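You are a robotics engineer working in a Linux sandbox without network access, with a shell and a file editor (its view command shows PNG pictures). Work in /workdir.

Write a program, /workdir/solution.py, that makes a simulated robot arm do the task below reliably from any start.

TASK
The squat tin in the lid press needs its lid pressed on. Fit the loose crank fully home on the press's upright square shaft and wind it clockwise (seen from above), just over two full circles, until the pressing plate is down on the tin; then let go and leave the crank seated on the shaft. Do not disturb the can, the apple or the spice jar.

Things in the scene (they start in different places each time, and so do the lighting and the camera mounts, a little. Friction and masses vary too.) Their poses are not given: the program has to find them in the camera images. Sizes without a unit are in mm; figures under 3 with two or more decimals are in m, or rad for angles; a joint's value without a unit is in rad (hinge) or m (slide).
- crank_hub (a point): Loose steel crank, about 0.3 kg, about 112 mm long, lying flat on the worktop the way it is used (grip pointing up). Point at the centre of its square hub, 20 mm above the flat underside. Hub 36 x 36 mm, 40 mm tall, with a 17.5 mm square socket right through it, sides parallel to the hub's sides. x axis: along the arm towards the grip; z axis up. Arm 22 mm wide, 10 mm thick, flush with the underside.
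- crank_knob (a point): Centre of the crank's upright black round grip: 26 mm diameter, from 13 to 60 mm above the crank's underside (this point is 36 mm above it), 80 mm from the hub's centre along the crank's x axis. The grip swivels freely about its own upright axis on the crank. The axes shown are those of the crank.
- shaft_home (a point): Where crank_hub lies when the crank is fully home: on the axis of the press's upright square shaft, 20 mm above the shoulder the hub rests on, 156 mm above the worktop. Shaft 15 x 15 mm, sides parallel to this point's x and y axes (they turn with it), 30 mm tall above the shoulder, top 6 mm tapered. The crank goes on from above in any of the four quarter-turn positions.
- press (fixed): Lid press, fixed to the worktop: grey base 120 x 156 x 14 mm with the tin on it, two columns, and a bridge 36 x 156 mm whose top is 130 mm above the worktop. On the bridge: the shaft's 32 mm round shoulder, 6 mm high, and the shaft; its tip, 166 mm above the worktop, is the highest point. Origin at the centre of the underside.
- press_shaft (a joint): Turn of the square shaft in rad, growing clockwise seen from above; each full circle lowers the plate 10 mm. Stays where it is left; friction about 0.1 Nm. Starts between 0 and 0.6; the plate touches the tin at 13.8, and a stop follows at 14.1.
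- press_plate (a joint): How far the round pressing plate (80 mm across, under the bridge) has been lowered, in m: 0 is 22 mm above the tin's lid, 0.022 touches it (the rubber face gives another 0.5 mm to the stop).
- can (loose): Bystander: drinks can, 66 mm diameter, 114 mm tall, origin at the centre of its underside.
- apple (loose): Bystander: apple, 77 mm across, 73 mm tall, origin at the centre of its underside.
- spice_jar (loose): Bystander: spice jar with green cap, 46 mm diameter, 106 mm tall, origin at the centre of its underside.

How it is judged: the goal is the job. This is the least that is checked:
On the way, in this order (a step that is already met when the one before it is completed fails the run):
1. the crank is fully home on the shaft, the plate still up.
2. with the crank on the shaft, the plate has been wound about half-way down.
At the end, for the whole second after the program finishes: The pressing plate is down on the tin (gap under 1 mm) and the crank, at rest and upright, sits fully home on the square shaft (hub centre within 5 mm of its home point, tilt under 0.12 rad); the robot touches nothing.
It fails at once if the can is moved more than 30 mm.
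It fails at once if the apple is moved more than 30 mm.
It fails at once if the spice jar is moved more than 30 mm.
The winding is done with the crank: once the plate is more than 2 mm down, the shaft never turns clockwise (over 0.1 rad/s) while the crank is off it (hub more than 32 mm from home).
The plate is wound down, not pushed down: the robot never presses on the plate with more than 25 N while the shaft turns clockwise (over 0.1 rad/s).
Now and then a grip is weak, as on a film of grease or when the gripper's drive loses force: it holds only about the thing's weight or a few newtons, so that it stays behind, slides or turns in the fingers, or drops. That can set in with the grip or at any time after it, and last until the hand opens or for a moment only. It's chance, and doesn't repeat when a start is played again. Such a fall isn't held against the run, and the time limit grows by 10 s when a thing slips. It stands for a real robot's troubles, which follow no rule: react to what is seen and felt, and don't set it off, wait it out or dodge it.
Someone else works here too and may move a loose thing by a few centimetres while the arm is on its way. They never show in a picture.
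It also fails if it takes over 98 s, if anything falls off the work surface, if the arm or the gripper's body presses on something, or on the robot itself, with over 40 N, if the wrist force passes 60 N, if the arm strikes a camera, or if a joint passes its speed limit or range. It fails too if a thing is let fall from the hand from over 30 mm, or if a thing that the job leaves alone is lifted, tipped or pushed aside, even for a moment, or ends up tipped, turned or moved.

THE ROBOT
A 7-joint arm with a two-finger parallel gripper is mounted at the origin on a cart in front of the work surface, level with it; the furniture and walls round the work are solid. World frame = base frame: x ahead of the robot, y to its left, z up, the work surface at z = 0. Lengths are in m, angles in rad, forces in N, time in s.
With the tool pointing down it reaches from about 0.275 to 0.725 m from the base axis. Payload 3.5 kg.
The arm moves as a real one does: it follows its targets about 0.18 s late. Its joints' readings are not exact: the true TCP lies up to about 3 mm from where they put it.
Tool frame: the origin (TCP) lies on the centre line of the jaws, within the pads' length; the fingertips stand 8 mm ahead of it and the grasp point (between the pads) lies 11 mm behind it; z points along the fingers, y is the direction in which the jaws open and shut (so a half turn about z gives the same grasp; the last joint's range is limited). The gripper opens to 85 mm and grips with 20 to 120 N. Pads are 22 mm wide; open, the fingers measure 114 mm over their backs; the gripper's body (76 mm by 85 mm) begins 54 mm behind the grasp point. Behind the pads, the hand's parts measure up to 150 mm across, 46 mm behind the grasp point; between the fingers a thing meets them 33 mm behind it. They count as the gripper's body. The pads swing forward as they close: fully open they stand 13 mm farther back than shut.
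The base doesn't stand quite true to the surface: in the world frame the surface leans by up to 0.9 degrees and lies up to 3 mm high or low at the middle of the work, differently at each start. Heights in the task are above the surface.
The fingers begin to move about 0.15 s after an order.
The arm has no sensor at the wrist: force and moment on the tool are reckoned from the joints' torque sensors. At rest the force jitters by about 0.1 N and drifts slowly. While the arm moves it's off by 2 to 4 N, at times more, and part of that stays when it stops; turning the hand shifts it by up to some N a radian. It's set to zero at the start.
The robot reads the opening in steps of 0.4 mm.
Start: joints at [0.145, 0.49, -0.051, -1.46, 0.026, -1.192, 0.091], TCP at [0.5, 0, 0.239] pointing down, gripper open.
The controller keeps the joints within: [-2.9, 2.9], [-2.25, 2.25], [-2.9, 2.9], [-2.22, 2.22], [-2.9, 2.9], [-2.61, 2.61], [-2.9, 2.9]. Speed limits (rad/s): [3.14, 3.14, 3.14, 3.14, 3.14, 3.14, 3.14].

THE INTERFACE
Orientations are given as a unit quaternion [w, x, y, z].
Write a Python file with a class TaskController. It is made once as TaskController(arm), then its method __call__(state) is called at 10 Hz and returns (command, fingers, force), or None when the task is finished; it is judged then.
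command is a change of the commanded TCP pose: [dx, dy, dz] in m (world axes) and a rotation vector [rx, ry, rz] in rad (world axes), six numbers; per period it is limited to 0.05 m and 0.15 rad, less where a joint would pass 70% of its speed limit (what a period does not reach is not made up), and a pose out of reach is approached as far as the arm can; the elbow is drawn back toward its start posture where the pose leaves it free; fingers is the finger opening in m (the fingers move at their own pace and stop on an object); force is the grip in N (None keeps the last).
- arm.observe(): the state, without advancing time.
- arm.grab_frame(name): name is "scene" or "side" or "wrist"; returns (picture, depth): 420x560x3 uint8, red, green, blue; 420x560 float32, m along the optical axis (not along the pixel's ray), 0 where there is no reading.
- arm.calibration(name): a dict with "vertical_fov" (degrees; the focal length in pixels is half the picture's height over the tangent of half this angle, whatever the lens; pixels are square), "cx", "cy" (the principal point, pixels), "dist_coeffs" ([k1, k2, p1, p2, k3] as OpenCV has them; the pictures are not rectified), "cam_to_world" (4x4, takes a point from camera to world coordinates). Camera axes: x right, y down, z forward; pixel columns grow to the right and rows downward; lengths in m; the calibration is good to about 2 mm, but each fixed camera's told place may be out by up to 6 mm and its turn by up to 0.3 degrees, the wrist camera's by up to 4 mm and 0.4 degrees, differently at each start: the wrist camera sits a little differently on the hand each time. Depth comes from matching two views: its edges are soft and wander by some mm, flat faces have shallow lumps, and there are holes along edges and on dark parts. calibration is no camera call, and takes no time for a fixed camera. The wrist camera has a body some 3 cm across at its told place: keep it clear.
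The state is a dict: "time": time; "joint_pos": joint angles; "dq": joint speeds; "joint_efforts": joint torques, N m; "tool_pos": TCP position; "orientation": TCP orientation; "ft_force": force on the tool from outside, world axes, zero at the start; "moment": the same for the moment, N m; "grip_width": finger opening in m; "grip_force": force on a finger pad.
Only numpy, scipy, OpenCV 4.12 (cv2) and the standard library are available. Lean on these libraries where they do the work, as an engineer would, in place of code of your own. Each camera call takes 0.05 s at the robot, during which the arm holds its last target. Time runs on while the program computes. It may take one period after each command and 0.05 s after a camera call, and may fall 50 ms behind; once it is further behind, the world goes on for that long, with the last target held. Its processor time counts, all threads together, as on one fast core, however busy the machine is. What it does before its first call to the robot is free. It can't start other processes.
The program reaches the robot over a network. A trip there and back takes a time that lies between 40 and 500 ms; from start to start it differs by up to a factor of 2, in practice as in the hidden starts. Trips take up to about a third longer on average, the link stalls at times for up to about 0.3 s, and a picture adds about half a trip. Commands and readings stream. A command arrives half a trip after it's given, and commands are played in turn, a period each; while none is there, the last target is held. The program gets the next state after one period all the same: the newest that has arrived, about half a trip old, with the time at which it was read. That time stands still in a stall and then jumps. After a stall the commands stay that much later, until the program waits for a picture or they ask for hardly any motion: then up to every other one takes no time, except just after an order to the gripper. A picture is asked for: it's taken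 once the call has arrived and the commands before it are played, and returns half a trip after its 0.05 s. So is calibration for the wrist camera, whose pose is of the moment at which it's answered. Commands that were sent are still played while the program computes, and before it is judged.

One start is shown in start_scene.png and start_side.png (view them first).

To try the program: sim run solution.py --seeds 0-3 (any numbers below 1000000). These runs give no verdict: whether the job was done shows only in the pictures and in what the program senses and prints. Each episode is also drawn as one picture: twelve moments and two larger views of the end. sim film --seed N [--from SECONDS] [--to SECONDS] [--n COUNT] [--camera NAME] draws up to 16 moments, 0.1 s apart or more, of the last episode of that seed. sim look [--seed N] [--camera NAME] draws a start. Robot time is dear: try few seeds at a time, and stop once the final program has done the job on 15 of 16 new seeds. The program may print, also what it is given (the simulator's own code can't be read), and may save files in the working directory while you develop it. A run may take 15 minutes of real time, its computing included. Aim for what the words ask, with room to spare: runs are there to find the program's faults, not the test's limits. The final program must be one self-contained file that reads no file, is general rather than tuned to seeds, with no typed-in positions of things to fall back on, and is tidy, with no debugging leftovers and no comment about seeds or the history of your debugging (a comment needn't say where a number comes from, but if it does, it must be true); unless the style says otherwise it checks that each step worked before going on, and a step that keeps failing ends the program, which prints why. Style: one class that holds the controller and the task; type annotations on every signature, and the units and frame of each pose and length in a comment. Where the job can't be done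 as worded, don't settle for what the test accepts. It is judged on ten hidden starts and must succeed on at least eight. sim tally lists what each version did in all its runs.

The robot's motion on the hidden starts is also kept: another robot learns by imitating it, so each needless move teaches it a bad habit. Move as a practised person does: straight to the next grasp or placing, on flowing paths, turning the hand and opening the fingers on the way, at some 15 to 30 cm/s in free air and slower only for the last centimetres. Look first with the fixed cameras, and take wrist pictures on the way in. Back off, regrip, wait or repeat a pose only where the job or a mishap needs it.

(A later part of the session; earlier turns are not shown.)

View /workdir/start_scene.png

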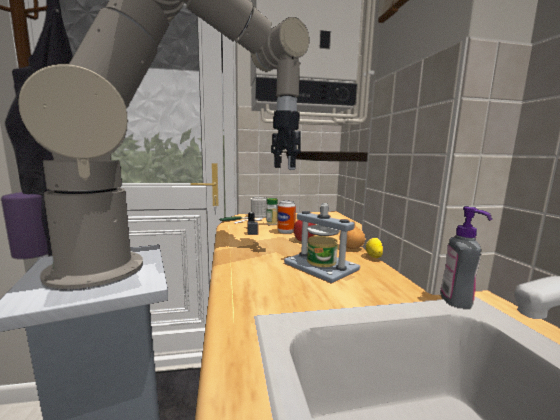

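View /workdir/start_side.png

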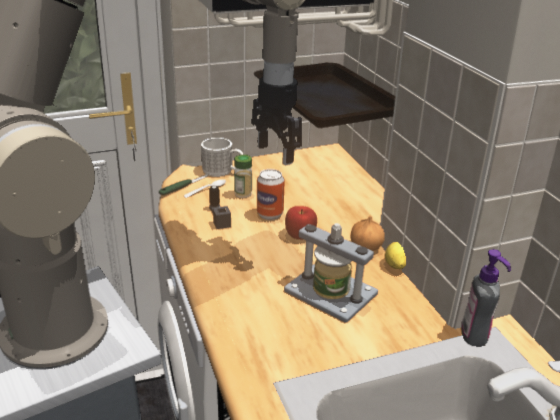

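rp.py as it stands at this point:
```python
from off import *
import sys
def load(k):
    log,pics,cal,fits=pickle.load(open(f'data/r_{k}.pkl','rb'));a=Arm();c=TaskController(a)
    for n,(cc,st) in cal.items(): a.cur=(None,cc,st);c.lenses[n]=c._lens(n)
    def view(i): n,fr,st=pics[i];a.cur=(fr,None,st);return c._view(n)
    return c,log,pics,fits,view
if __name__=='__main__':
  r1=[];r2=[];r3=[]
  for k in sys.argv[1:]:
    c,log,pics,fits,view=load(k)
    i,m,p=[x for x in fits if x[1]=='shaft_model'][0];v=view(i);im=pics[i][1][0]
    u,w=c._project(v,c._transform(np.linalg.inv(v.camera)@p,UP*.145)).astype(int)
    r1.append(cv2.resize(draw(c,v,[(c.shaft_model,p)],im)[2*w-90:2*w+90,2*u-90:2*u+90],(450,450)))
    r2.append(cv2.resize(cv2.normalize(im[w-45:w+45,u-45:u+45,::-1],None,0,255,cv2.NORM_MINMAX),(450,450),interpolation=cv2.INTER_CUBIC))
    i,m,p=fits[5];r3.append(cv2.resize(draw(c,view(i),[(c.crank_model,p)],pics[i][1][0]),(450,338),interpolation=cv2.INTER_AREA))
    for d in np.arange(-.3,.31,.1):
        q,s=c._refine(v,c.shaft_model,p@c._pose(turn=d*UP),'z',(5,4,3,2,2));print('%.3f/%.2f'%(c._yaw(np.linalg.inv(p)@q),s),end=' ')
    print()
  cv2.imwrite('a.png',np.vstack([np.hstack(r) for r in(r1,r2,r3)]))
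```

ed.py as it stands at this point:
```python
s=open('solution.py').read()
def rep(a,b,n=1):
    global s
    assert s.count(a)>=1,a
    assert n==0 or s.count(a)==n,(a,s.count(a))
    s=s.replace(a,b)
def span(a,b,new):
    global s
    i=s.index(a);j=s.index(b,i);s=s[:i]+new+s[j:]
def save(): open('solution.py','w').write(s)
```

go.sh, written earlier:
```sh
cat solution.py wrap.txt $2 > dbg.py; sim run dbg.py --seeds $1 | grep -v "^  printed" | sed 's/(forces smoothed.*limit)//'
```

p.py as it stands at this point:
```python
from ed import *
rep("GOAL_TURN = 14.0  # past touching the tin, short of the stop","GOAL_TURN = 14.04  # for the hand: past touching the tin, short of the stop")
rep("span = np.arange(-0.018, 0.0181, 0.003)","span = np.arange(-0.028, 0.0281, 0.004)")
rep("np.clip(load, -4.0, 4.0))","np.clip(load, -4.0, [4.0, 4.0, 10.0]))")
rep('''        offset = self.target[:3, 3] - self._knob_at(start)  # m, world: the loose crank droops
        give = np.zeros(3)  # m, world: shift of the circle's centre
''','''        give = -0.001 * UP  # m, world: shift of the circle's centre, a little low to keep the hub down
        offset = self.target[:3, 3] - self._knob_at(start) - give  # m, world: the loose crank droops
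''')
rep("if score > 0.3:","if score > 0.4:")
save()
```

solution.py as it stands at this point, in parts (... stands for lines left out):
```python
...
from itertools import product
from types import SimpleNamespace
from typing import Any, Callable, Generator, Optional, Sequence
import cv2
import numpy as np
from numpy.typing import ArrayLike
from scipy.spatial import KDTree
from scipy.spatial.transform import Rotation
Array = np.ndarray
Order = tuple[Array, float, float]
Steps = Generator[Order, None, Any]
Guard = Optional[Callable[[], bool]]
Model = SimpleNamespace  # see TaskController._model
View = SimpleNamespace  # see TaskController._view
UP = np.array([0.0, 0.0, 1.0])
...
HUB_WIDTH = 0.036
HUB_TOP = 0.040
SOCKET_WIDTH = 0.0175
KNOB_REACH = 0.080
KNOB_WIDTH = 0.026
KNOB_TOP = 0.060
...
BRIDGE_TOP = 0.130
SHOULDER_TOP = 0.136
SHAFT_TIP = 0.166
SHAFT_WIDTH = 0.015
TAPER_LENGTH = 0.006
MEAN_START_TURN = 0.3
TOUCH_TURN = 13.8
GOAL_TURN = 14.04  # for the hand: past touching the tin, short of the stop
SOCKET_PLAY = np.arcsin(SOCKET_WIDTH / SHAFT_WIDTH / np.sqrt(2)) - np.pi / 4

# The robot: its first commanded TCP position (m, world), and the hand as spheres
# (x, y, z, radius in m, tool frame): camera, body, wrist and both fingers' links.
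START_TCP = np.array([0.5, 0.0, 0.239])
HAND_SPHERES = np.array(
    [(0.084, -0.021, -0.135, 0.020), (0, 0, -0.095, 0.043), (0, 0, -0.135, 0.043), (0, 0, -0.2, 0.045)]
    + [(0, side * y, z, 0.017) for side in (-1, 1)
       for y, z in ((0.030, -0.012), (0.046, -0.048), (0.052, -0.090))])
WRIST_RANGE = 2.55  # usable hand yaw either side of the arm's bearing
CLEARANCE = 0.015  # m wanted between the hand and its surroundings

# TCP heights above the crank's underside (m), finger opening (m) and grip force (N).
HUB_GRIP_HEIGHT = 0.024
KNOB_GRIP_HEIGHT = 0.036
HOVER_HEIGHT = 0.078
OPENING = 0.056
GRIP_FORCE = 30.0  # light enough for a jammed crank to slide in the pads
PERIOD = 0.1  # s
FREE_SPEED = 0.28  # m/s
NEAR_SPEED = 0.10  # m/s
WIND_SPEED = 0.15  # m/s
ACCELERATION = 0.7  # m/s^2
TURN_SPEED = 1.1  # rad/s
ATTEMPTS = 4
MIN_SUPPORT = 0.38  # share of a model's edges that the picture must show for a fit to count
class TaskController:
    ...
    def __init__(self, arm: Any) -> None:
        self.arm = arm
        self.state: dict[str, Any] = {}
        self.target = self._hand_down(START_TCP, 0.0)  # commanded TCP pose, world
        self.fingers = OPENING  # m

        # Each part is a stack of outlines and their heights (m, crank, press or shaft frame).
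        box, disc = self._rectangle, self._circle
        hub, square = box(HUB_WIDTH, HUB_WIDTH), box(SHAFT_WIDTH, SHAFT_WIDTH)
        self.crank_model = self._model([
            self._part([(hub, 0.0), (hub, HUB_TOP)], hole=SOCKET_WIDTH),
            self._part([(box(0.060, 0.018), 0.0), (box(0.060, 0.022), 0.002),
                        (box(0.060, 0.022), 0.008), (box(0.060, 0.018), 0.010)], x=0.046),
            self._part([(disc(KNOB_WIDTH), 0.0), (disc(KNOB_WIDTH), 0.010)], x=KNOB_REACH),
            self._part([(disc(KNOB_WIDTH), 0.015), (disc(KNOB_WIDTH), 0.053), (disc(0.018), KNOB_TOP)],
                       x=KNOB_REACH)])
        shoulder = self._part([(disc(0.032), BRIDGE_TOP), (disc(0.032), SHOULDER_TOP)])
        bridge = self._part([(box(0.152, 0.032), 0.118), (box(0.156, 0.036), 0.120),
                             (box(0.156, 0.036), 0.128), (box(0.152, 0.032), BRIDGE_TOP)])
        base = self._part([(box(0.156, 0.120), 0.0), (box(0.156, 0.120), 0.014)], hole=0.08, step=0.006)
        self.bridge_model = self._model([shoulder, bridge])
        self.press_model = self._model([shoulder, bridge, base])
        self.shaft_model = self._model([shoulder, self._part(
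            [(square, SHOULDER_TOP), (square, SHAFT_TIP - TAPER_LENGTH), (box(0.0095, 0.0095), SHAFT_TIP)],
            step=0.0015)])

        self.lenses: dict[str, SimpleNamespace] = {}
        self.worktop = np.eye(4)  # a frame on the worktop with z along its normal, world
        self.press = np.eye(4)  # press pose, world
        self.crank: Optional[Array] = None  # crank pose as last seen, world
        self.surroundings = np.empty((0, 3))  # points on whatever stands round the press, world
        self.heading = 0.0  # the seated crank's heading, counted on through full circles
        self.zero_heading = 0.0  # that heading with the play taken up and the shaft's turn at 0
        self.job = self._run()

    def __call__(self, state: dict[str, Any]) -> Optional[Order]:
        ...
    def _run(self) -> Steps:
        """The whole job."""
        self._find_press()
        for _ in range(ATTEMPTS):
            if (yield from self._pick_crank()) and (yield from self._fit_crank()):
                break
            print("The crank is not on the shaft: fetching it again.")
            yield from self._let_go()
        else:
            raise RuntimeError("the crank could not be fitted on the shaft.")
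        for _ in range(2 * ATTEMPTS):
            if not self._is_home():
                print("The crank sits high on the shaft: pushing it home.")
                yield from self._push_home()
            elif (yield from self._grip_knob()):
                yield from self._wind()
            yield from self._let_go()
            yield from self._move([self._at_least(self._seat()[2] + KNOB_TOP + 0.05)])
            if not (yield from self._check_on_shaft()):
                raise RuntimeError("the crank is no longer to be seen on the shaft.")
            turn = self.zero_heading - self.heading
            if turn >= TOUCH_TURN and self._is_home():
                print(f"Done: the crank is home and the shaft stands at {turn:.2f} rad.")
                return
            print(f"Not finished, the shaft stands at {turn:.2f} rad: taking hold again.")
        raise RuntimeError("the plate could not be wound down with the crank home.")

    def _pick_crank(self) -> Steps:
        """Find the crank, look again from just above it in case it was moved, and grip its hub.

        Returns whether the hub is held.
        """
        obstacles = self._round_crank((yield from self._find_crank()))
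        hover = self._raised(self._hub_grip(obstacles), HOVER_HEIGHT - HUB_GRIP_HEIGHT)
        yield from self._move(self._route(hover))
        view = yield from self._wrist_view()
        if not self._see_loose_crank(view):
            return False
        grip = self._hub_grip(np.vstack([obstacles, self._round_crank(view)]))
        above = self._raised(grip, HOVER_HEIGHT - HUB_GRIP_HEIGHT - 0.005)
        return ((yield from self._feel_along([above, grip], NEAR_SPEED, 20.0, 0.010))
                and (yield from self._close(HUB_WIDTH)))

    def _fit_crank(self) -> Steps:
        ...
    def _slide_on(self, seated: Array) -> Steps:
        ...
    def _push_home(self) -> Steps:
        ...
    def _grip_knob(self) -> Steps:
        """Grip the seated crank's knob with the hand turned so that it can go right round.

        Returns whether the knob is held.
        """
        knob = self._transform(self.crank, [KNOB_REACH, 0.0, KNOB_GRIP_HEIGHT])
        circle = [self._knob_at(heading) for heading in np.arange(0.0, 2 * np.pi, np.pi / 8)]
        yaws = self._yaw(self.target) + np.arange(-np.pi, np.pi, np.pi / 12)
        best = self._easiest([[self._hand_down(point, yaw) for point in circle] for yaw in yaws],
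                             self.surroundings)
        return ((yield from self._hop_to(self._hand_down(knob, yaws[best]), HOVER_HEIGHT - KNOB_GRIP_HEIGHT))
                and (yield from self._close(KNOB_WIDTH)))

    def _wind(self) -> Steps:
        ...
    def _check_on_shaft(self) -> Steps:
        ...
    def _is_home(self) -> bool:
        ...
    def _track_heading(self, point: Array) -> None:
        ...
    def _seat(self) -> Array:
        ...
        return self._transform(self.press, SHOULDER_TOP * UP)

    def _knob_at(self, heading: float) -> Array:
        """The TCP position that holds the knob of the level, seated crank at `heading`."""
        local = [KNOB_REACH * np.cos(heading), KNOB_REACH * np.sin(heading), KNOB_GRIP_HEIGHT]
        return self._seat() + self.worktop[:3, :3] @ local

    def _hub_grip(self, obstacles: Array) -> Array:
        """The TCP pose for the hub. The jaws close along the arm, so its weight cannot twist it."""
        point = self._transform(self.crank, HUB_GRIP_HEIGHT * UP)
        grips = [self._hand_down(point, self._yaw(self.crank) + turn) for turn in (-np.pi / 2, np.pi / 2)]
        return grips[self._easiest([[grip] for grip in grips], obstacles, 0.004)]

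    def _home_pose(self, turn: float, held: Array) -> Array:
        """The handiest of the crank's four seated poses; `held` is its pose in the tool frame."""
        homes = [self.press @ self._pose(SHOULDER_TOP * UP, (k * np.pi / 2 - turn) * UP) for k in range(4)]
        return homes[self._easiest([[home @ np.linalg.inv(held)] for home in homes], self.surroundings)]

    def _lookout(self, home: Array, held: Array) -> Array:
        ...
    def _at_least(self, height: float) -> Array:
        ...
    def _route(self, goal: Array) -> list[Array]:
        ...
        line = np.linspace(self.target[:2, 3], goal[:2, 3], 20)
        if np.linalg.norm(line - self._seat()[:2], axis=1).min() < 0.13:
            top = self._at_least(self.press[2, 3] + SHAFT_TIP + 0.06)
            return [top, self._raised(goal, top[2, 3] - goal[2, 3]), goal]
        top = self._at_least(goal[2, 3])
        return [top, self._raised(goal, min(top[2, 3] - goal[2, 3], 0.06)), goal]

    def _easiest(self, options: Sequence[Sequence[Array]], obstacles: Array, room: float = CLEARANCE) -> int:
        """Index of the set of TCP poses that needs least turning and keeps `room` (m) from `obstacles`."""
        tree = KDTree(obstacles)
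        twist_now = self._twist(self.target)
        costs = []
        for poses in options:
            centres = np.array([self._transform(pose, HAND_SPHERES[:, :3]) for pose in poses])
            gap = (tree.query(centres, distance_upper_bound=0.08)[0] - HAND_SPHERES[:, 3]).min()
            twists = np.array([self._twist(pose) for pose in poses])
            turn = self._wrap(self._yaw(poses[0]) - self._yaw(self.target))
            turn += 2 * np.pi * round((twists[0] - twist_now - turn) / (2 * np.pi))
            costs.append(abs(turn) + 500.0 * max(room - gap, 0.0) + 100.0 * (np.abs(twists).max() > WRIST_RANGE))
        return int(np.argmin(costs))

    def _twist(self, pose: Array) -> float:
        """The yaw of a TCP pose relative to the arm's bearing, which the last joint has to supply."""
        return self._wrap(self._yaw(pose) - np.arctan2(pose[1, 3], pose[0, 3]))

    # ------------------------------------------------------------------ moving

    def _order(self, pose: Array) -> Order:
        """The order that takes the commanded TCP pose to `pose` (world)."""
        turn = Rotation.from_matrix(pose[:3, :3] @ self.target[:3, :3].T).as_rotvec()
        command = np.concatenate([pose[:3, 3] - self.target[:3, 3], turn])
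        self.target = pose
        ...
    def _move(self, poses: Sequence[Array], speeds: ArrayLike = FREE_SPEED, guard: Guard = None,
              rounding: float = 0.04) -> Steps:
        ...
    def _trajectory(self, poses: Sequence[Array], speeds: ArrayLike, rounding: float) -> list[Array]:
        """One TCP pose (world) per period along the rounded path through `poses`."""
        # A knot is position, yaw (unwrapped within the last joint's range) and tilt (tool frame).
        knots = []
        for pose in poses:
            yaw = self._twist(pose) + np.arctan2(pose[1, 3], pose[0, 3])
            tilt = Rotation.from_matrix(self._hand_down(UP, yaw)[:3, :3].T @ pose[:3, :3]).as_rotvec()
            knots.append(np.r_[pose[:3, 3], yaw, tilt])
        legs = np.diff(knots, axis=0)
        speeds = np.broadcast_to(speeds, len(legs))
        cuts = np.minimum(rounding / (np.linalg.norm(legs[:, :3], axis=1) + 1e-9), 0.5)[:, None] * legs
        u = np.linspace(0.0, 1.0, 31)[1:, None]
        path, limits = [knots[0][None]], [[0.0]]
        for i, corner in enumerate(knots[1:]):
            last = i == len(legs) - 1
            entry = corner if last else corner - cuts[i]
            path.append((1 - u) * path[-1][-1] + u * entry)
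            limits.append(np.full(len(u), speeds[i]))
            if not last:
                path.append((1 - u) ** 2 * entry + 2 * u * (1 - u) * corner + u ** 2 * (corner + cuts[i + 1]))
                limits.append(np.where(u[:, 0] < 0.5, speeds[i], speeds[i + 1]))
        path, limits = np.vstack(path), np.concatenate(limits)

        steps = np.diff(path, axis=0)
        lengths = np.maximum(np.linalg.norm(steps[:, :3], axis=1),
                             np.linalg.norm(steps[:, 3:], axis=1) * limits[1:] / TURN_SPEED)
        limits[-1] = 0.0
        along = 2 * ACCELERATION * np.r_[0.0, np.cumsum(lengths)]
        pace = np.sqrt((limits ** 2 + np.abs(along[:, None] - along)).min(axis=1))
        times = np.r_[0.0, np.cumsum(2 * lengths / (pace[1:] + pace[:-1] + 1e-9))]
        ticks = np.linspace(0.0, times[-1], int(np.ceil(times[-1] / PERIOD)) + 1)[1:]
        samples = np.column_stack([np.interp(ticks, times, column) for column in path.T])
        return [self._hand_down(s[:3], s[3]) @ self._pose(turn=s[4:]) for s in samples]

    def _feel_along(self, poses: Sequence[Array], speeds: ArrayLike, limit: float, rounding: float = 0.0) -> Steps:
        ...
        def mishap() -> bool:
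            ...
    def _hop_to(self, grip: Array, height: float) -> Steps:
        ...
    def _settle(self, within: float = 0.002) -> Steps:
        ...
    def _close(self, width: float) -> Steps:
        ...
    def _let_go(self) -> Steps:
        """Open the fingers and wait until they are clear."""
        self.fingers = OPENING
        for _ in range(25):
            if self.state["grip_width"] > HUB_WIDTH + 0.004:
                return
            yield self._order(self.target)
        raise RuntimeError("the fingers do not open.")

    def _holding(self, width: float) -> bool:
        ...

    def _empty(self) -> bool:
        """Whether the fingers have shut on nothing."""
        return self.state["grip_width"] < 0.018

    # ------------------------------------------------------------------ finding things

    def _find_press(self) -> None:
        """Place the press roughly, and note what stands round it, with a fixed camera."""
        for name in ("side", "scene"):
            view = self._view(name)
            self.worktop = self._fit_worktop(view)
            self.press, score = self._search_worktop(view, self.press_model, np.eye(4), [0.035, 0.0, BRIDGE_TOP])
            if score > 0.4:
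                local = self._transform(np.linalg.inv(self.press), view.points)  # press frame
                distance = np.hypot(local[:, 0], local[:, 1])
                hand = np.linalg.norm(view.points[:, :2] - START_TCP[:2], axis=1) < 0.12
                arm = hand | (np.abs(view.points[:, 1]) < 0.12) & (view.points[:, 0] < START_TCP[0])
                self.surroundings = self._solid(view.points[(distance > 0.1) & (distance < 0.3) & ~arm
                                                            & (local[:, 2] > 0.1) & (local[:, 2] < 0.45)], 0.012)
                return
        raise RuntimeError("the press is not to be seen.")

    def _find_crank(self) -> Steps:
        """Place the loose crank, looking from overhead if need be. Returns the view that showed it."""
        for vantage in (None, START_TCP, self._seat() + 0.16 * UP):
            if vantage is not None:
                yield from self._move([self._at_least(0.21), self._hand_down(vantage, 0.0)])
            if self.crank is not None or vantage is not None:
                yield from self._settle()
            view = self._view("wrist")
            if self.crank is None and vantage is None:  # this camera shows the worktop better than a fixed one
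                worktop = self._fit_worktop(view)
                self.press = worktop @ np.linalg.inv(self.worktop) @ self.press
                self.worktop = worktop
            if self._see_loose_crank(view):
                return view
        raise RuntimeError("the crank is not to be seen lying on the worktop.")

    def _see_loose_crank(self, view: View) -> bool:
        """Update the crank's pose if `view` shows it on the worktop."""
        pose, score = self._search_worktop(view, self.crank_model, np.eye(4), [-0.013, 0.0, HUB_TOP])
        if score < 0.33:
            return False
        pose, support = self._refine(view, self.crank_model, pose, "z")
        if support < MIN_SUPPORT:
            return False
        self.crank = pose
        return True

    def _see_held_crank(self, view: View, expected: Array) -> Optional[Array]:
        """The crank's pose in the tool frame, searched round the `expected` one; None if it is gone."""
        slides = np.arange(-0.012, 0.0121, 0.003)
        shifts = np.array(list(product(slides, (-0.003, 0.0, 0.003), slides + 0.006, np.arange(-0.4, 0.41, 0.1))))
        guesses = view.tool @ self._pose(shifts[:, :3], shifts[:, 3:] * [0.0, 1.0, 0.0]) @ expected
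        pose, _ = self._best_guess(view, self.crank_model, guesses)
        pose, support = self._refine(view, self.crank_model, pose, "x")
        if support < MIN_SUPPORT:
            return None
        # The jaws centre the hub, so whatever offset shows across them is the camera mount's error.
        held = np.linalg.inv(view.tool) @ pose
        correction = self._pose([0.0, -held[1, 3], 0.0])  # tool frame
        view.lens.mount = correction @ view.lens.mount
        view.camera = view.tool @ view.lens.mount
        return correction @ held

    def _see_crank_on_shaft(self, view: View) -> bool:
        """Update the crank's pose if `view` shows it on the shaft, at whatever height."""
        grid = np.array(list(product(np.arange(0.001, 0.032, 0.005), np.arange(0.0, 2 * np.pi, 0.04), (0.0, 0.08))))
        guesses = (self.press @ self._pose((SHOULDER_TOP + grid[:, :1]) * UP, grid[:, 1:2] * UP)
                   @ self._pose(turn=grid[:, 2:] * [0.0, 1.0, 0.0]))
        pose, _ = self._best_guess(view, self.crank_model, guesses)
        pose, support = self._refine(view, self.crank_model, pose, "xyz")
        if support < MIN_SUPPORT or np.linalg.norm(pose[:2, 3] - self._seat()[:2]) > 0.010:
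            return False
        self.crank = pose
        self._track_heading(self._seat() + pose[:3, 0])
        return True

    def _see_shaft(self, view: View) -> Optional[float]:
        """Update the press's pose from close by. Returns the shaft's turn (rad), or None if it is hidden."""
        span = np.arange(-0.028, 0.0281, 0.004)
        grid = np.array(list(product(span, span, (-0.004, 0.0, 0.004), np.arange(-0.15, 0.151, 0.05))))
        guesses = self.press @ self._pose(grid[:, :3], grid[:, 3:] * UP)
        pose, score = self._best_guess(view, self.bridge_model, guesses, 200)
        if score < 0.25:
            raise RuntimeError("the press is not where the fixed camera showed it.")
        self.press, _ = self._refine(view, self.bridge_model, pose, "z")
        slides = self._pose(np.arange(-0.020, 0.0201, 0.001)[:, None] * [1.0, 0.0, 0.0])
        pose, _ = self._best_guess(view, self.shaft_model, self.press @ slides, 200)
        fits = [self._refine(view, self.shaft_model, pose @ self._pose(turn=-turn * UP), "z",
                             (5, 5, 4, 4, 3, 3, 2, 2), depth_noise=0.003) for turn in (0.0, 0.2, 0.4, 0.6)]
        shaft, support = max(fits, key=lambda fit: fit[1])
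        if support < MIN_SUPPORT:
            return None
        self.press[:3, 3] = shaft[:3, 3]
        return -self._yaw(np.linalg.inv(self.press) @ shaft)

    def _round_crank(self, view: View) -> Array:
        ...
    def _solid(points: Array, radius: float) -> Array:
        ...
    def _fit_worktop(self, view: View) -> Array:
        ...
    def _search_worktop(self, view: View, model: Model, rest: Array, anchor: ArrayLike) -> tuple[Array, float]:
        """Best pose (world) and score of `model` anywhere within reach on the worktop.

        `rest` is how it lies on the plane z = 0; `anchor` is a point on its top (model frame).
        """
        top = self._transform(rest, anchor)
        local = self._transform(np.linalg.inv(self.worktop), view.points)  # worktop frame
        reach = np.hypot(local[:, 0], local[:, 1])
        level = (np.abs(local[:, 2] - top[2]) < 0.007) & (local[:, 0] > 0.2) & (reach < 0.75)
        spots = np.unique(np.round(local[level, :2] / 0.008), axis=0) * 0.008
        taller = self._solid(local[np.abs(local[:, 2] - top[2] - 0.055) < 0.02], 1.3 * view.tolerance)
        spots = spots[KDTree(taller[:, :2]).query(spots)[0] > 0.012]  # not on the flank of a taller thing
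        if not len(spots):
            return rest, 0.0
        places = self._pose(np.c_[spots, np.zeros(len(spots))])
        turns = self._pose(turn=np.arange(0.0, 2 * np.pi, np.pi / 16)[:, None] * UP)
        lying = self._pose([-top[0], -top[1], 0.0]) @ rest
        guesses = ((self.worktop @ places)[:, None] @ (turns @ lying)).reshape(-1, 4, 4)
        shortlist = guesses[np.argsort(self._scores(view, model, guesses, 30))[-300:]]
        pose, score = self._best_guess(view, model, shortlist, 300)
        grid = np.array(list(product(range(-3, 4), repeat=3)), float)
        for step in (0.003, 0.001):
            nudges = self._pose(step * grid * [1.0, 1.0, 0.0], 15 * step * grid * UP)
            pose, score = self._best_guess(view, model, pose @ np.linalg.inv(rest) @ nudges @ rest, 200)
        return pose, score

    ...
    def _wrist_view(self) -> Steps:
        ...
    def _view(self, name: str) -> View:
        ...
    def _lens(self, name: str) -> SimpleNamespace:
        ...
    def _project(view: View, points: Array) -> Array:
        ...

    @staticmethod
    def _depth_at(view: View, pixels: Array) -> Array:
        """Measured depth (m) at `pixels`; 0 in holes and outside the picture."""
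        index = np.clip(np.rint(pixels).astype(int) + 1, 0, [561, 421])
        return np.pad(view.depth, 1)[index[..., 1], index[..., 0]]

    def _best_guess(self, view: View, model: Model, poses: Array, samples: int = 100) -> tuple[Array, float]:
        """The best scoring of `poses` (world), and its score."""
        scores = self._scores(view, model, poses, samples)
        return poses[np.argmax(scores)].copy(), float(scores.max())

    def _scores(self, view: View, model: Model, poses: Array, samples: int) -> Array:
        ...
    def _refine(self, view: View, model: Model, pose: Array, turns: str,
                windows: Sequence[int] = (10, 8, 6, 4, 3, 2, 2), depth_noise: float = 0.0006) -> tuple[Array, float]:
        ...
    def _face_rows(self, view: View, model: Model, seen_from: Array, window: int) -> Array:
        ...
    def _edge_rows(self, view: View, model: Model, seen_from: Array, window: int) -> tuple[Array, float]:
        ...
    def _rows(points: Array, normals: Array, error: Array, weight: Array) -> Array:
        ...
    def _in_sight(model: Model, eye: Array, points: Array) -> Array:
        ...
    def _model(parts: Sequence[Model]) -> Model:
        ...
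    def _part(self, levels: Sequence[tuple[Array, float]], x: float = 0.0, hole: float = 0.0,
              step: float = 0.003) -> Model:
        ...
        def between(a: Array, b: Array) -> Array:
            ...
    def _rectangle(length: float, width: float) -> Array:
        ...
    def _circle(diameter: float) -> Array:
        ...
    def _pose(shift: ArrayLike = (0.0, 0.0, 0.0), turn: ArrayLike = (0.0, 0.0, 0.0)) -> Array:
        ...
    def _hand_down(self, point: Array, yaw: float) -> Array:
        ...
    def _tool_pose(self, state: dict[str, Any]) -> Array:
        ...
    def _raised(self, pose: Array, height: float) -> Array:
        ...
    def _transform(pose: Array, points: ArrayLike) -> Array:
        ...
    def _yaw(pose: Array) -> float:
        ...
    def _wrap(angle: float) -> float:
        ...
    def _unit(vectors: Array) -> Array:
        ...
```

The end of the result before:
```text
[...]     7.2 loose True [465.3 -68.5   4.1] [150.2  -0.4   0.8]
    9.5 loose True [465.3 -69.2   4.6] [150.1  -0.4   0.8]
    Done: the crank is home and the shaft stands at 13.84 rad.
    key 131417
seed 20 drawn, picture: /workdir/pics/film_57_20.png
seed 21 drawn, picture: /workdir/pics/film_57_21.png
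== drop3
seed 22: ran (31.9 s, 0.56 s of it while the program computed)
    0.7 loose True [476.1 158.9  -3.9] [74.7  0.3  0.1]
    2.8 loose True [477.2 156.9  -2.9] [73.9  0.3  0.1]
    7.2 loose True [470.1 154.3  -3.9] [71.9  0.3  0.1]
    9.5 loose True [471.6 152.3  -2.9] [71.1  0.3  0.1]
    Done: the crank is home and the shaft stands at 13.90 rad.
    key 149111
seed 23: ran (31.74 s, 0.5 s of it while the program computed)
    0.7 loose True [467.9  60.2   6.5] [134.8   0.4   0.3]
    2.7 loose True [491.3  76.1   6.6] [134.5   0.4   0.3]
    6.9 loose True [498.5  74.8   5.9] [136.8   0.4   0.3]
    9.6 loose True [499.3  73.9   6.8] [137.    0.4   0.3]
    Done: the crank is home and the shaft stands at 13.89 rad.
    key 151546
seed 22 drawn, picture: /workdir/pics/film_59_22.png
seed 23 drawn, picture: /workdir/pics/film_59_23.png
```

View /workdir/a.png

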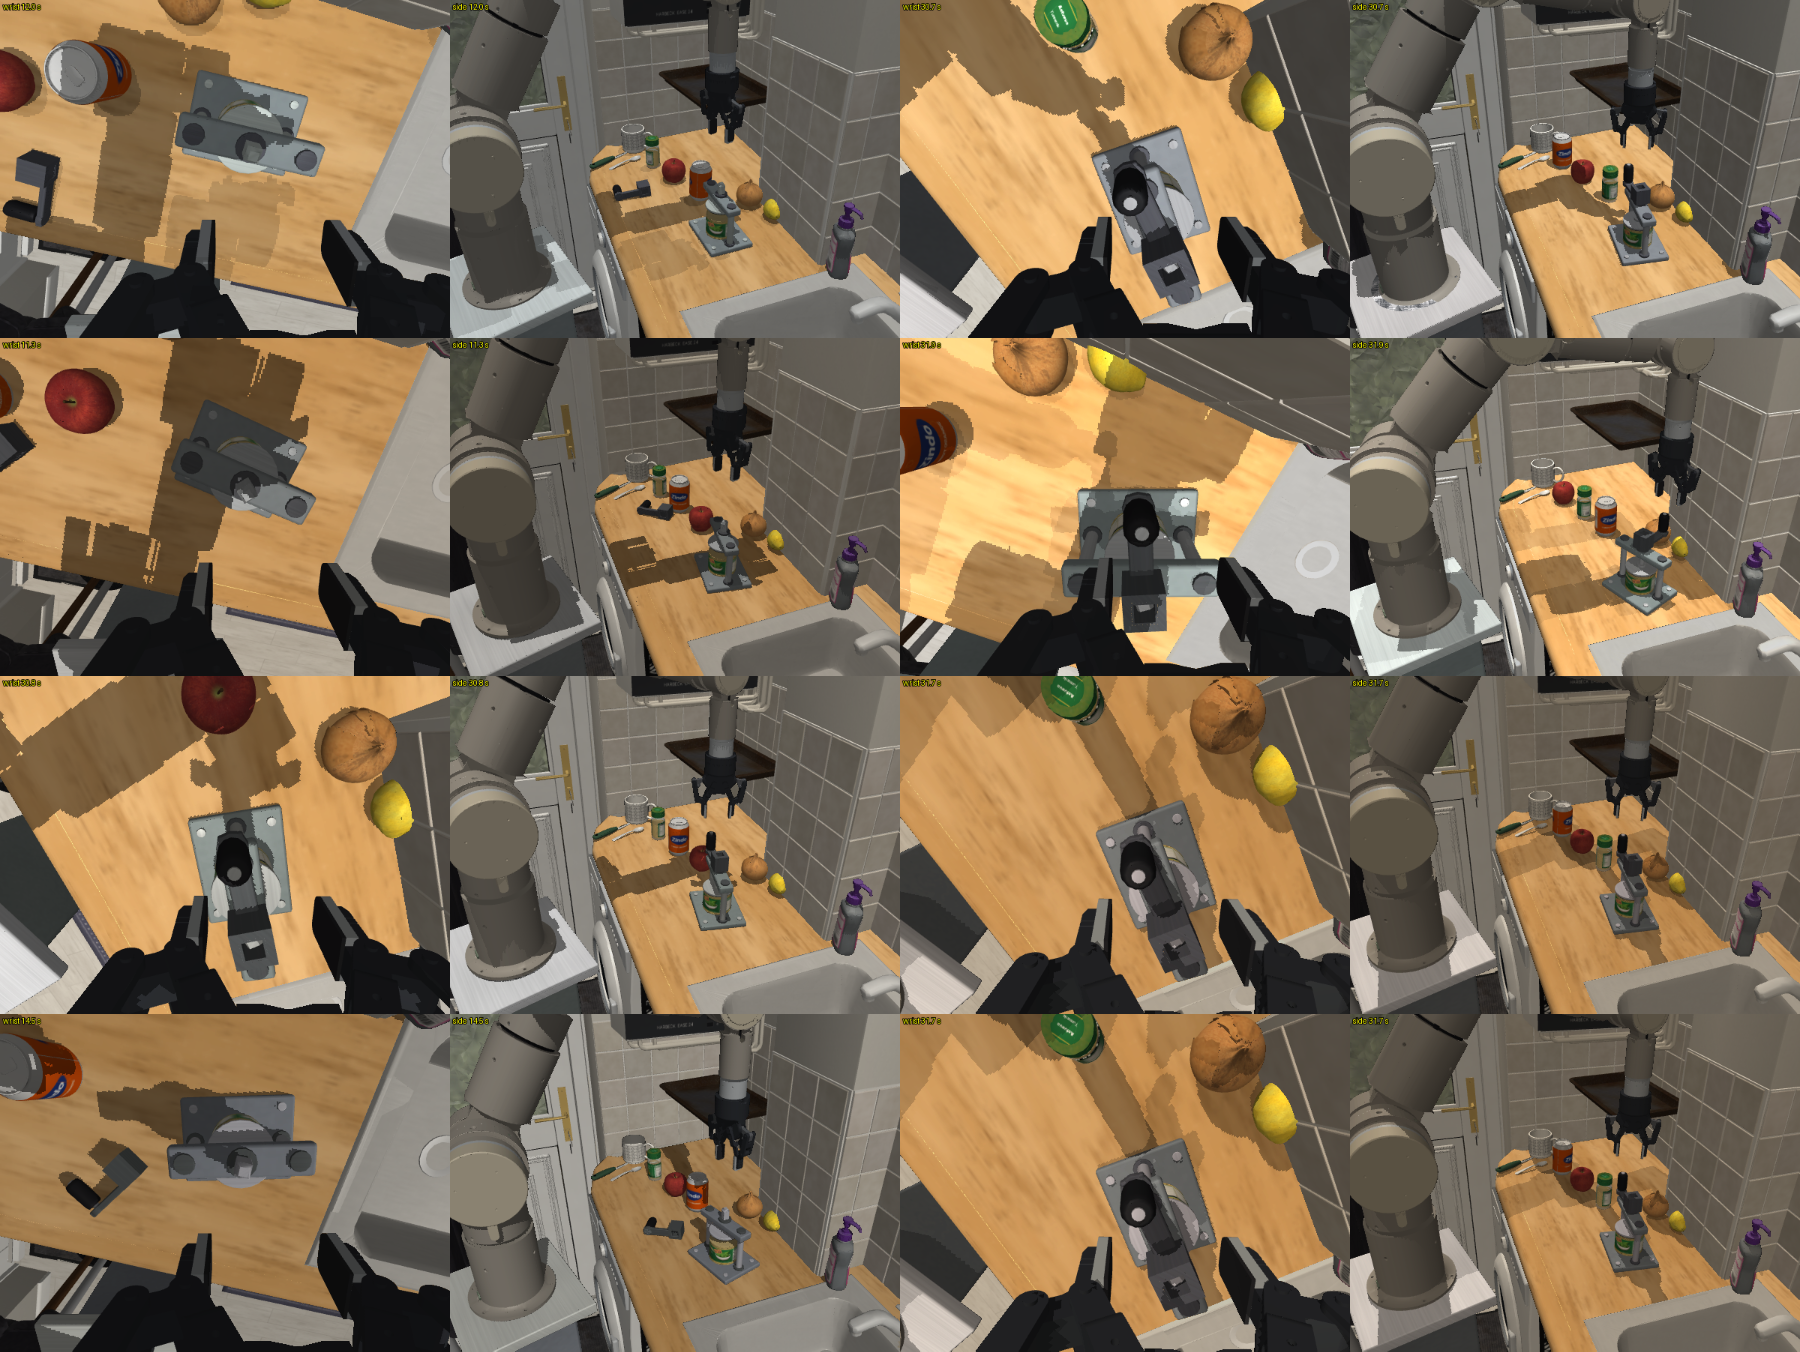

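```bash
cd /workdir; cat > t4.py <<'E'
from rp import *
import glob,os
for fn in sorted(glob.glob('data/r_*.pkl'),key=os.path.getmtime)[4:]:
    k=fn[7:-4];c,log,pics,fits,view=load(k);L=[l for l in log if l[2]=='_wind']
    if not L: continue
    p=[x for x in fits if x[1]=='shaft_model'][-1][2];seat=c._transform(p,UP*.136)
    i,_,q=fits[-1];v=view(i)
    loc=c._transform(np.linalg.inv(p),v.points);r=np.hypot(*loc[:,:2].T);b=loc[(abs(loc[:,2]-.13)<.004)&(r>.02)&(r<.048),2]
    W=np.vstack([view(j).points for j in range(3,len(pics))]);W=W[(W[:,0]>.62)&(W[:,1]<-.12)&(W[:,1]>-.38)&(W[:,2]>.09)];src='wrist'
    if len(W)<100: W=view(0).points;W=W[(W[:,0]>.62)&(W[:,0]<.75)&(W[:,1]<-.12)&(W[:,1]>-.38)&(W[:,2]>.1)&(W[:,2]<.4)];src='side'
    n=np.array([np.cos(.25),-np.sin(.25),0]);d=np.median(W@n)
    g=np.array([d-c._transform(c._tool_pose(l[0]),HAND_SPHERES[:,:3])@n-HAND_SPHERES[:,3] for l in log if l[0]['tool_pos'][1]<-.05]).min(0)*1e3
    st=L[-1][0];e=st['tool_pos']-seat;a=np.arctan2(e[1],e[0]);t=[-np.sin(a),np.cos(a),0]
    print(k,'gap cam %.0f fingers %.0f'%(g[0],g[4:].min()),src,'wall %.3f'%d,'| hub above seat %.1f, bridge reads %+.1f'%(1e3*(q[2,3]-seat[2]),1e3*np.median(b)-130),'| end Ft %.1f lag %.2f'%((st['ft_force']-log[-1][0]['ft_force'])@t,c._wrap(c._yaw(q)-a)),'support %.2f'%c._refine(v,c.crank_model,q,'z',(2,))[1], 'q7 %.2f'%max(abs(l[0]['joint_pos'][6]) for l in log))
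c,log,*_=load(137636)
for a,b in zip(log[:135],log[1:]): print('%.1f:%.0f'%(b[0]['time'],100*np.linalg.norm(b[0]['tool_pos']-a[0]['tool_pos'])/max(b[0]['time']-a[0]['time'],.01)),end=' ')
E
python3 t4.py 2>/dev/null; sim tally | tail -30
```

```text
148716 gap cam 61 fingers 33 wrist wall 0.727 | hub above seat 0.7, bridge reads +0.8 | end Ft 10.3 lag 0.08 support 0.74 q7 1.50
131474 gap cam 15 fingers 61 wrist wall 0.729 | hub above seat 1.4, bridge reads +0.9 | end Ft 9.4 lag 0.04 support 0.55 q7 0.57
146469 gap cam 44 fingers 20 wrist wall 0.726 | hub above seat 1.7, bridge reads +1.8 | end Ft 10.2 lag 0.09 support 0.66 q7 1.25
163837 gap cam 98 fingers 43 side wall 0.725 | hub above seat 1.2, bridge reads +0.6 | end Ft 12.1 lag 0.10 support 0.45 q7 1.51
127546 gap cam 24 fingers 105 wrist wall 0.724 | hub above seat 1.9, bridge reads +2.1 | end Ft 6.6 lag 0.07 support 0.39 q7 0.47
137636 gap cam 19 fingers 11 wrist wall 0.723 | hub above seat 0.8, bridge reads +0.9 | end Ft 12.0 lag 0.08 support 0.28 q7 1.28
133447 gap cam 26 fingers 25 wrist wall 0.728 | hub above seat 0.3, bridge reads +0.3 | end Ft 10.7 lag 0.08 support 0.27 q7 1.08
159545 gap cam 101 fingers 60 side wall 0.726 | hub above seat 1.7, bridge reads +1.6 | end Ft 12.3 lag 0.10 support 0.76 q7 1.48
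145235 gap cam 106 fingers 58 side wall 0.719 | hub above seat 1.2, bridge reads +0.6 | end Ft 12.4 lag 0.09 support 0.46 q7 1.45
132830 gap cam 16 fingers 27 wrist wall 0.723 | hub above seat 0.8, bridge reads +0.4 | end Ft 10.7 lag 0.05 support 0.62 q7 0.95
129820 gap cam 57 fingers 38 wrist wall 0.721 | hub above seat 1.8, bridge reads +1.6 | end Ft 13.8 lag 0.10 support 0.17 q7 1.17
124715 gap cam 20 fingers 37 wrist wall 0.725 | hub above seat 1.3, bridge reads +1.0 | end Ft 10.7 lag 0.13 support 0.45 q7 1.17
152820 gap cam 31 fingers 17 wrist wall 0.726 | hub above seat 1.0, bridge reads +0.6 | end Ft 14.1 lag 0.09 support 0.43 q7 1.59
159167 gap cam 92 fingers 56 side wall 0.724 | hub above seat 0.7, bridge reads +0.6 | end Ft 14.1 lag 0.08 support 0.37 q7 1.34
131417 gap cam 53 fingers 32 wrist wall 0.728 | hub above seat 1.5, bridge reads +1.2 | end Ft 14.4 lag 0.15 support 0.75 q7 1.22
151546 gap cam 59 fingers 38 wrist wall 0.725 | hub above seat 2.0, bridge reads +1.5 | end Ft 12.2 lag 0.10 support 0.75 q7 1.22
149111 gap cam 15 fingers 66 wrist wall 0.725 | hub above seat 0.6, bridge reads +0.3 | end Ft 9.9 lag 0.07 support 0.84 q7 0.69
0.6:0 0.7:0 0.8:1 0.9:6 0.9:0 1.1:14 1.2:12 1.3:18 1.4:23 1.5:26 1.6:26 1.7:26 1.8:23 1.9:19 2.0:14 2.1:7 2.2:3 2.6:1 2.7:0 2.8:2 2.9:5 3.0:9 3.1:10 3.2:10 3.3:10 3.4:7 3.5:3 3.6:1 3.7:0 3.8:1 3.9:1 4.0:0 4.1:0 4.2:0 4.3:4 4.4:12 4.5:18 4.6:23 4.7:26 4.8:27 4.8:0 4.8:0 5.1:24 5.2:7 5.3:15 5.4:24 5.5:27 5.5:27 5.7:27 5.8:28 5.9:28 6.0:28 6.1:28 6.2:28 6.3:27 6.4:25 6.5:21 6.6:14 6.7:9 6.8:4 7.4:0 7.5:0 7.6:1 7.7:4 7.8:9 7.9:9 8.0:6 8.1:4 8.2:4 8.3:4 8.4:2 8.5:2 8.6:2 8.7:2 8.8:2 8.9:2 9.0:2 9.1:3 9.2:3 9.3:3 9.4:3 9.5:3 9.6:1 9.7:0 9.8:0 9.9:0 10.0:1 10.4:0 10.5:0 10.6:1 10.7:4 10.8:11 10.9:16 11.0:17 11.1:20 11.1:22 11.1:0 11.4:14 11.5:3 11.6:3 11.7:8 11.8:10 11.9:10 12.0:7 12.1:3 12.2:1 12.3:0 12.4:0 12.5:0 12.6:0 12.7:0 12.8:0 12.9:3 13.0:5 13.0:0 13.2:9 13.3:11 13.4:12 13.5:15 13.6:15 13.7:15 13.8:15 13.9:15 14.0:15 14.1:15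 14.2:15 14.3:15 14.4:15 14.5:15 14.6:16 14.7:16 14.8:15 14.9:15 15.0:15 15.1:15 versions 1-4: 17 runs
version 5, dbg.py: 1 runs, on seeds 4; peak wrist force 1 N, highest fall 0 mm, largest shift of a thing to be left alone 0 mm
version 6, dbg.py: 1 runs, on seeds 4; peak wrist force 10 N, highest fall 0 mm, largest shift of a thing to be left alone 0 mm
version 7, cap.py: 20 runs, on seeds 100-119; peak wrist force 0 N, highest fall 0 mm, largest shift of a thing to be left alone 0 mm
version 8, dbg.py: 8 runs, on seeds 4-11; peak wrist force 22 N, highest fall 0 mm, largest shift of a thing to be left alone 0 mm
version 9, dbg.py: 1 runs, on seeds 12; peak wrist force 21 N, highest fall 0 mm, largest shift of a thing to be left alone 0 mm
version 10, dbg.py: 3 runs, on seeds 13,18-19; peak wrist force 18 N, highest fall 114 mm, largest shift of a thing to be left alone 0 mm
version 11, dbg.py: 1 runs, on seeds 14; peak wrist force 30 N, highest fall 0 mm, largest shift of a thing to be left alone 0 mm
version 12, dbg.py: 1 runs, on seeds 15; peak wrist force 41 N, highest fall 13 mm, largest shift of a thing to be left alone 0 mm
version 13, dbg.py: 1 runs, on seeds 16; peak wrist force 29 N, highest fall 0 mm, largest shift of a thing to be left alone 0 mm
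version 14, dbg.py: 1 runs, on seeds 17; peak wrist force 18 N, highest fall 0 mm, largest shift of a thing to be left alone 0 mm
version 15, dbg.py: 2 runs, on seeds 20-21; peak wrist force 21 N, highest fall 141 mm, largest shift of a thing to be left alone 0 mm
version 16, dbg.py: 2 runs, on seeds 22-23; peak wrist force 18 N, highest fall 65 mm, largest shift of a thing to be left alone 0 mm
The program as it stands hasn't run.
```

```bash
cd /workdir; cat > p.py <<'E'
from ed import *
rep("-0.135, 0.020)","-0.135, 0.025)")
rep("span = np.arange(-0.028, 0.0281, 0.004)","span = np.arange(-0.040, 0.0401, 0.004)")
rep("np.arange(-0.15, 0.151, 0.05)","np.arange(-0.15, 0.151, 0.05)")
rep('''        shortlist = guesses[np.argsort(self._scores(view, model, guesses, 30))[-300:]]
        pose, score = self._best_guess(view, model, shortlist, 300)
''','''        pose, score = self._best_guess(view, model, guesses)
''')
rep("poses: Array, samples: int = 100)","poses: Array)")
rep('''and its score."""
        scores = self._scores(view, model, poses, samples)
''','''and its score. A rough pass makes a shortlist."""
        poses = poses[np.argsort(self._scores(view, model, poses, 40))[-500:]]
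        scores = self._scores(view, model, poses, 300)
''')
rep(", 200)",")",3)
rep('''        self._find_press()
        for _ in range(ATTEMPTS):
            if (yield from self._pick_crank()) and (yield from self._fit_crank()):
                break
            print("The crank is not on the shaft: fetching it again.")
            yield from self._let_go()
''','''        view = self._survey()
        for _ in range(ATTEMPTS):
            if (yield from self._pick_crank(view)) and (yield from self._fit_crank()):
                break
            print("The crank is not on the shaft: fetching it again.")
            yield from self._let_go()
            view = yield from self._wrist_view()
''')
rep("def _pick_crank(self)","def _pick_crank(self, view: View)")
rep("self._find_crank()","self._find_crank(view)")
rep('''    def _find_press(''','''    def _survey(self) -> View:
        """Find the press, then level it on the worktop as the first wrist view shows it. Returns that view."""
        self._find_press()
        view = self._view("wrist")
        worktop = self._fit_worktop(view)
        self.press = worktop @ np.linalg.inv(self.worktop) @ self.press
        self.worktop = worktop
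        return view

    def _find_press(''')
span("    def _find_crank(","    def _see_loose_crank(",'''    def _find_crank(self, view: View) -> Steps:
        """Place the loose crank from `view`, or else from overhead. Returns the view that showed it."""
        if self._see_loose_crank(view):
            return view
        for vantage in (START_TCP + 0.06 * UP, self._seat() + 0.16 * UP):
            yield from self._move([self._at_least(SHAFT_TIP + 0.04), self._hand_down(vantage, 0.0)])
            view = yield from self._wrist_view()
            if self._see_loose_crank(view):
                return view
        raise RuntimeError("the crank is not to be seen lying grip up on the worktop.")

''')
rep('pose, "x")','pose, "xy")')
rep("[0.0, -held[1, 3], 0.0])","[0.0, -self._transform(held, HUB_GRIP_HEIGHT * UP)[1], 0.0])")
rep('''        self._track_heading(self._seat() + pose[:3, 0])
''','''        self._track_heading(self._seat() + pose[:3, 0])
        # The bridge's height is read from the same picture, so that the camera's error cancels.
        self.press[2, 3] = self._refine(view, self.bridge_model, self.press, "", (6, 4, 2))[0][2, 3]
''')
rep("if self.state[\"grip_width\"] > HUB_WIDTH + 0.004:","if self.state[\"grip_width\"] > HUB_WIDTH + 0.004 and self.state[\"grip_force\"] < 0.5 * GRIP_FORCE:")
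save()
E
python3 p.py
sed -i "s/else .032/else .05/; s/s.n=6 if/s.n=7 if/" inj.txt
cat >> inj.txt <<'E'
def _ih(s):
    if MODE=='high' and not hasattr(s,'o2'): s.o2=1;return False
    return _Base._is_home(s)
TaskController._is_home=_ih
_sh=TaskController._see_held_crank
def _h2(s,v,e):
    if MODE=='put' and not hasattr(s,'o3'): s.o3=1;return None
    return _sh(s,v,e)
TaskController._see_held_crank=_h2
E
i=24; for m in knob knob high put; do (echo "MODE='$m'"; cat inj.txt) > i2.txt; echo == $m; bash go.sh $i i2.txt | grep -Ev "1 run|drawn"; i=$((i+1)); done
```

```text
== knob
seed 24: ran (28.72 s, 0.49 s of it while the program computed)
  peaks : {'wrist_N': 15.05, 'joint_speed': 0.29}; upsets: ['crank was moved 35 mm at 1.3 s']
    0.6 loose True [455.1 165.6   3.1] [137.4  -0.2  -1.1]
    2.7 loose True [441.6 133.1   1.7] [137.3  -0.2  -1.1]
    4.5 _pick_crank True peak 7 yaw 47 w 35.5
    7.6 held [-0.1 -0.3 24.6] [-90.    0.6 179.2]
    7.6 shaft 0.312 [ 496.1 -216.3   -2.1] [90.8 -0.9 -0.6] coarse err [-13.1 -18.7  -0.9]
    10.3 _slide_on True peak 3 yaw 73 w 35.5
    11.0 onshaft True [  0.6   0.5 156.3] [72.2  1.8  0.3] 0.72
    13.2 _grip_knob True peak 5 yaw 73 w 25.1
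    16.7 _wind None peak 12 yaw 73 w 49.5
    17.9 onshaft True [  0.4   0.4 156. ] [146.6   1.5  -0.8] 0.82
    Not finished, the shaft stands at 5.11 rad: taking hold again.
    19.6 _grip_knob True peak 5 yaw 73 w 24.7
    25.6 _wind None peak 14 yaw 73 w 24.7
    27.3 onshaft True [  0.4  -0.8 155.7] [2.6 0.6 0.1] 0.61
    Done: the crank is home and the shaft stands at 13.91 rad.
    key 135743
== knob
seed 25: ran (29.79 s, 0.5 s of it while the program computed)
  peaks : {'wrist_N': 19.08, 'joint_speed': 0.22}
    0.7 loose True [428.9 182.3   3.7] [80.5  0.   0.5]
    2.8 loose True [430.2 181.6   2.5] [80.5  0.   0.5]
    4.4 _pick_crank True peak 8 yaw -9 w 35.5
    7.9 held [ 0.5 -0.  24.1] [ -90.     0.1 -179.6]
    7.9 shaft -0.007 [ 486.5 -267.6    3.4] [-97.2   0.   -0.5] coarse err [-1.3 -4.8 -0.5]
    10.6 _slide_on True peak 4 yaw -7 w 35.5
    11.3 onshaft True [ -0.5  -0.  156.2] [-179.8    1.7   -0. ] 0.83
    13.6 _grip_knob True peak 4 yaw 23 w 25.1
    17.0 _wind None peak 13 yaw 23 w 49.9
    18.3 onshaft True [ -0.3  -0.2 155.9] [-105.9    0.6   -0.4] 0.78
    Not finished, the shaft stands at 4.80 rad: taking hold again.
    20.0 _grip_knob True peak 3 yaw 23 w 24.7
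    26.5 _wind None peak 20 yaw 23 w 24.7
    28.4 onshaft True [  0.8   0.5 156.3] [93.5  1.4 -0.2] 0.35
    Done: the crank is home and the shaft stands at 13.89 rad.
    key 148810
== high
seed 26: ran (27.72 s, 0.51 s of it while the program computed)
  peaks : {'wrist_N': 19.91, 'joint_speed': 0.25}
    0.5 loose True [448.6 127.    1.4] [119.7  -0.1   0.3]
    2.3 loose True [448.1 124.1   0.2] [119.5  -0.1   0.3]
    3.8 _pick_crank True peak 5 yaw 30 w 35.5
    6.7 held [ 2.3 -0.1 24.1] [ -90.     0.1 -179.6]
    6.7 shaft 0.469 [ 500.7 -240.4    1.9] [102.2   0.    0.3] coarse err [-7.4 -7.3  0.2]
    9.3 _slide_on True peak 4 yaw -15 w 35.5
    9.9 onshaft True [  1.4  -0.5 157. ] [-27.3   4.5  -0. ] 0.82
    The crank sits high on the shaft: pushing it home.
    14.1 onshaft True [  2.   -0.4 156.8] [-27.3   4.3   0.3] 0.81
    Not finished, the shaft stands at 0.29 rad: taking hold again.
    16.4 _grip_knob True peak 6 yaw 30 w 25.1
    24.6 _wind None peak 16 yaw 30 w 24.7
    26.3 onshaft True [ -0.8  -0.  156.2] [-87.1   0.8   0. ] 0.48
    Done: the crank is home and the shaft stands at 13.90 rad.
    key 144029
== put
seed 27: ran (37.86 s, 0.58 s of it while the program computed)
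  peaks : {'wrist_N': 16.17, 'joint_speed': 0.36}; upsets: ['crank was moved 32 mm at 1.3 s']
    0.6 loose True [466.8  28.7   2.5] [96.1 -0.3 -0.7]
    2.3 loose True [440.2  46.8   2.1] [96.2 -0.3 -0.7]
    4.0 _pick_crank True peak 4 yaw 6 w 35.5
    The crank does not go on as it is held: putting it down.
    The crank is not on the shaft: fetching it again.
    11.6 loose False [440.2  46.8   2.1] [96.2 -0.3 -0.7]
    13.7 loose True [440.7  43.9   2.4] [96.2 -0.3 -0.7]
    15.6 loose True [441.   45.1   2.1] [96.6 -0.3 -0.7]
    17.1 _pick_crank True peak 5 yaw 7 w 35.5
    19.9 held [ 1.2 -0.1 23.9] [-90.    0.3 179. ]
    19.9 shaft 0.562 [ 513.8 -232.6    0.5] [-99.9   0.5   0.6] coarse err [-8.1 -8.5  0.7]
    22.5 _slide_on True peak 4 yaw -42 w 35.5
    23.1 onshaft True [ -1.5   0.5 157.2] [147.9   6.   -0.5] 0.74
    25.9 _grip_knob True peak 7 yaw -102 w 25.1
    34.3 _wind None peak 12 yaw -102 w 24.7
    36.4 onshaft True [  1.1  -0.5 155.9] [95.   0.8 -0.5] 0.81
    Done: the crank is home and the shaft stands at 13.87 rad.
    key 144546
```

```bash
cd /workdir; cat > p.py <<'E'
from ed import *
span("        circle = [self._knob_at","        return ((yield from self._hop_to(self._hand_down(knob","        yaw, _ = self._winding_yaw(self.target)\n")
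rep("yaws[best]","yaw")
rep("return grips[self._easiest([[grip] for grip in grips], obstacles, 0.004)]","return min(grips, key=lambda grip: self._effort(self.target, [grip], obstacles, 0.004))")
rep("def _hub_grip(self, obstacles: Array)","def _hub_grip(self, obstacles: KDTree)")
rep("self._hub_grip(obstacles)","self._hub_grip(KDTree(obstacles))")
rep("self._hub_grip(np.vstack([obstacles, self._round_crank(view)]))","self._hub_grip(KDTree(np.vstack([obstacles, self._round_crank(view)])))")
rep('''        return homes[self._easiest([[home @ np.linalg.inv(held)] for home in homes], self.surroundings)]
''','''        efforts = [self._effort(self.target, [hand], self.surroundings) + 1.5 * self._winding_yaw(hand)[1]
                   for hand in homes @ np.linalg.inv(held)]
        return homes[np.argmin(efforts)]

    def _winding_yaw(self, start: Array) -> tuple[float, float]:
        """The hand's yaw for winding that takes least effort from the TCP pose `start`, and that effort."""
        circle = np.array([self._knob_at(heading) for heading in np.arange(0.0, 2 * np.pi, np.pi / 8)])
        yaws = self._yaw(start) + np.arange(-np.pi, np.pi, np.pi / 12)
        efforts = [self._effort(start, self._hand_down(circle, yaw), self.surroundings) for yaw in yaws]
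        return yaws[np.argmin(efforts)], min(efforts)
''')
span("    def _easiest(","    # ------------------------------------------------------------------ moving",'''    def _effort(self, start: Array, poses: Sequence[Array], obstacles: KDTree, room: float = CLEARANCE) -> float:
        """The hand's turn (rad) from TCP pose `start` to `poses`, which share a yaw.

        Penalties are added for under `room` (m) from `obstacles` and for nearing the last joint's limit.
        """
        centres = np.array([self._transform(pose, HAND_SPHERES[:, :3]) for pose in poses])
        gap = (obstacles.query(centres, distance_upper_bound=0.08)[0] - HAND_SPHERES[:, 3]).min()
        twist = max(abs(self._hand_yaw(pose) - np.arctan2(pose[1, 3], pose[0, 3])) for pose in poses)
        turn = abs(self._hand_yaw(poses[0]) - self._hand_yaw(start))
        return turn + 500.0 * max(room - gap, 0.0) + 100.0 * (twist > WRIST_RANGE)

    def _hand_yaw(self, pose: Array) -> float:
        """The yaw of a TCP pose as the last joint reaches it: within half a circle of the arm's bearing."""
        bearing = np.arctan2(pose[1, 3], pose[0, 3])
        return bearing + self._wrap(self._yaw(pose) - bearing)

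''')
rep("yaw = self._twist(pose) + np.arctan2(pose[1, 3], pose[0, 3])","yaw = self._hand_yaw(pose)")
rep("self.surroundings = np.empty((0, 3))","self.surroundings = KDTree(np.empty((0, 3)))")
span("                self.surroundings = self._solid","                return\n",'''                near = (distance > 0.1) & (distance < 0.3) & (local[:, 2] > 0.1) & (local[:, 2] < 0.45)
                self.surroundings = KDTree(self._solid(view.points[near & ~arm], 0.012))
''')
save()
E
python3 p.py; sim run solution.py --seeds 200-207 | grep -Ev "printed|drawn" | sed 's/(forces smoothed.*limit)//'
```

```text
seed 200: ran (24.87 s, 0.45 s of it while the program computed)
  peaks : {'wrist_N': 17.28, 'joint_speed': 0.48}
    Done: the crank is home and the shaft stands at 13.87 rad.
seed 201: ran (24.74 s, 0.47 s of it while the program computed)
  peaks : {'wrist_N': 17.64, 'joint_speed': 0.27}
    Done: the crank is home and the shaft stands at 13.93 rad.
seed 202: ran (24.32 s, 0.41 s of it while the program computed)
  peaks : {'wrist_N': 13.9, 'joint_speed': 0.22}
    Done: the crank is home and the shaft stands at 13.85 rad.
seed 203: ran (34.57 s, 0.62 s of it while the program computed)
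  peaks : {'wrist_N': 20.39, 'joint_speed': 0.22}; upsets: ['crank was moved 23 mm at 1.4 s']
    The crank is not on the shaft: fetching it again.
    The crank is not on the shaft: fetching it again.
    Done: the crank is home and the shaft stands at 13.91 rad.
seed 204: ran (24.46 s, 0.4 s of it while the program computed)
  peaks : {'wrist_N': 18.45, 'joint_speed': 0.28}
    Done: the crank is home and the shaft stands at 13.90 rad.
seed 205: ran (24.02 s, 0.43 s of it while the program computed)
  peaks : {'wrist_N': 17.64, 'joint_speed': 0.32}; upsets: ['crank was moved 21 mm at 1.2 s']
    Done: the crank is home and the shaft stands at 13.86 rad.
seed 206: ran (25.16 s, 0.33 s of it while the program computed)
  peaks : {'wrist_N': 17.84, 'joint_speed': 0.26}; upsets: ['crank was moved 22 mm at 1.7 s']
    Done: the crank is home and the shaft stands at 13.86 rad.
seed 207: ran (29.63 s, 0.22 s of it while the program computed)
  peaks : {'wrist_N': 18.35, 'joint_speed': 0.33}; upsets: ['crank was moved 16 mm at 1.2 s']
    The crank is not on the shaft: fetching it again.
    Done: the crank is home and the shaft stands at 13.91 rad.
8 run
```

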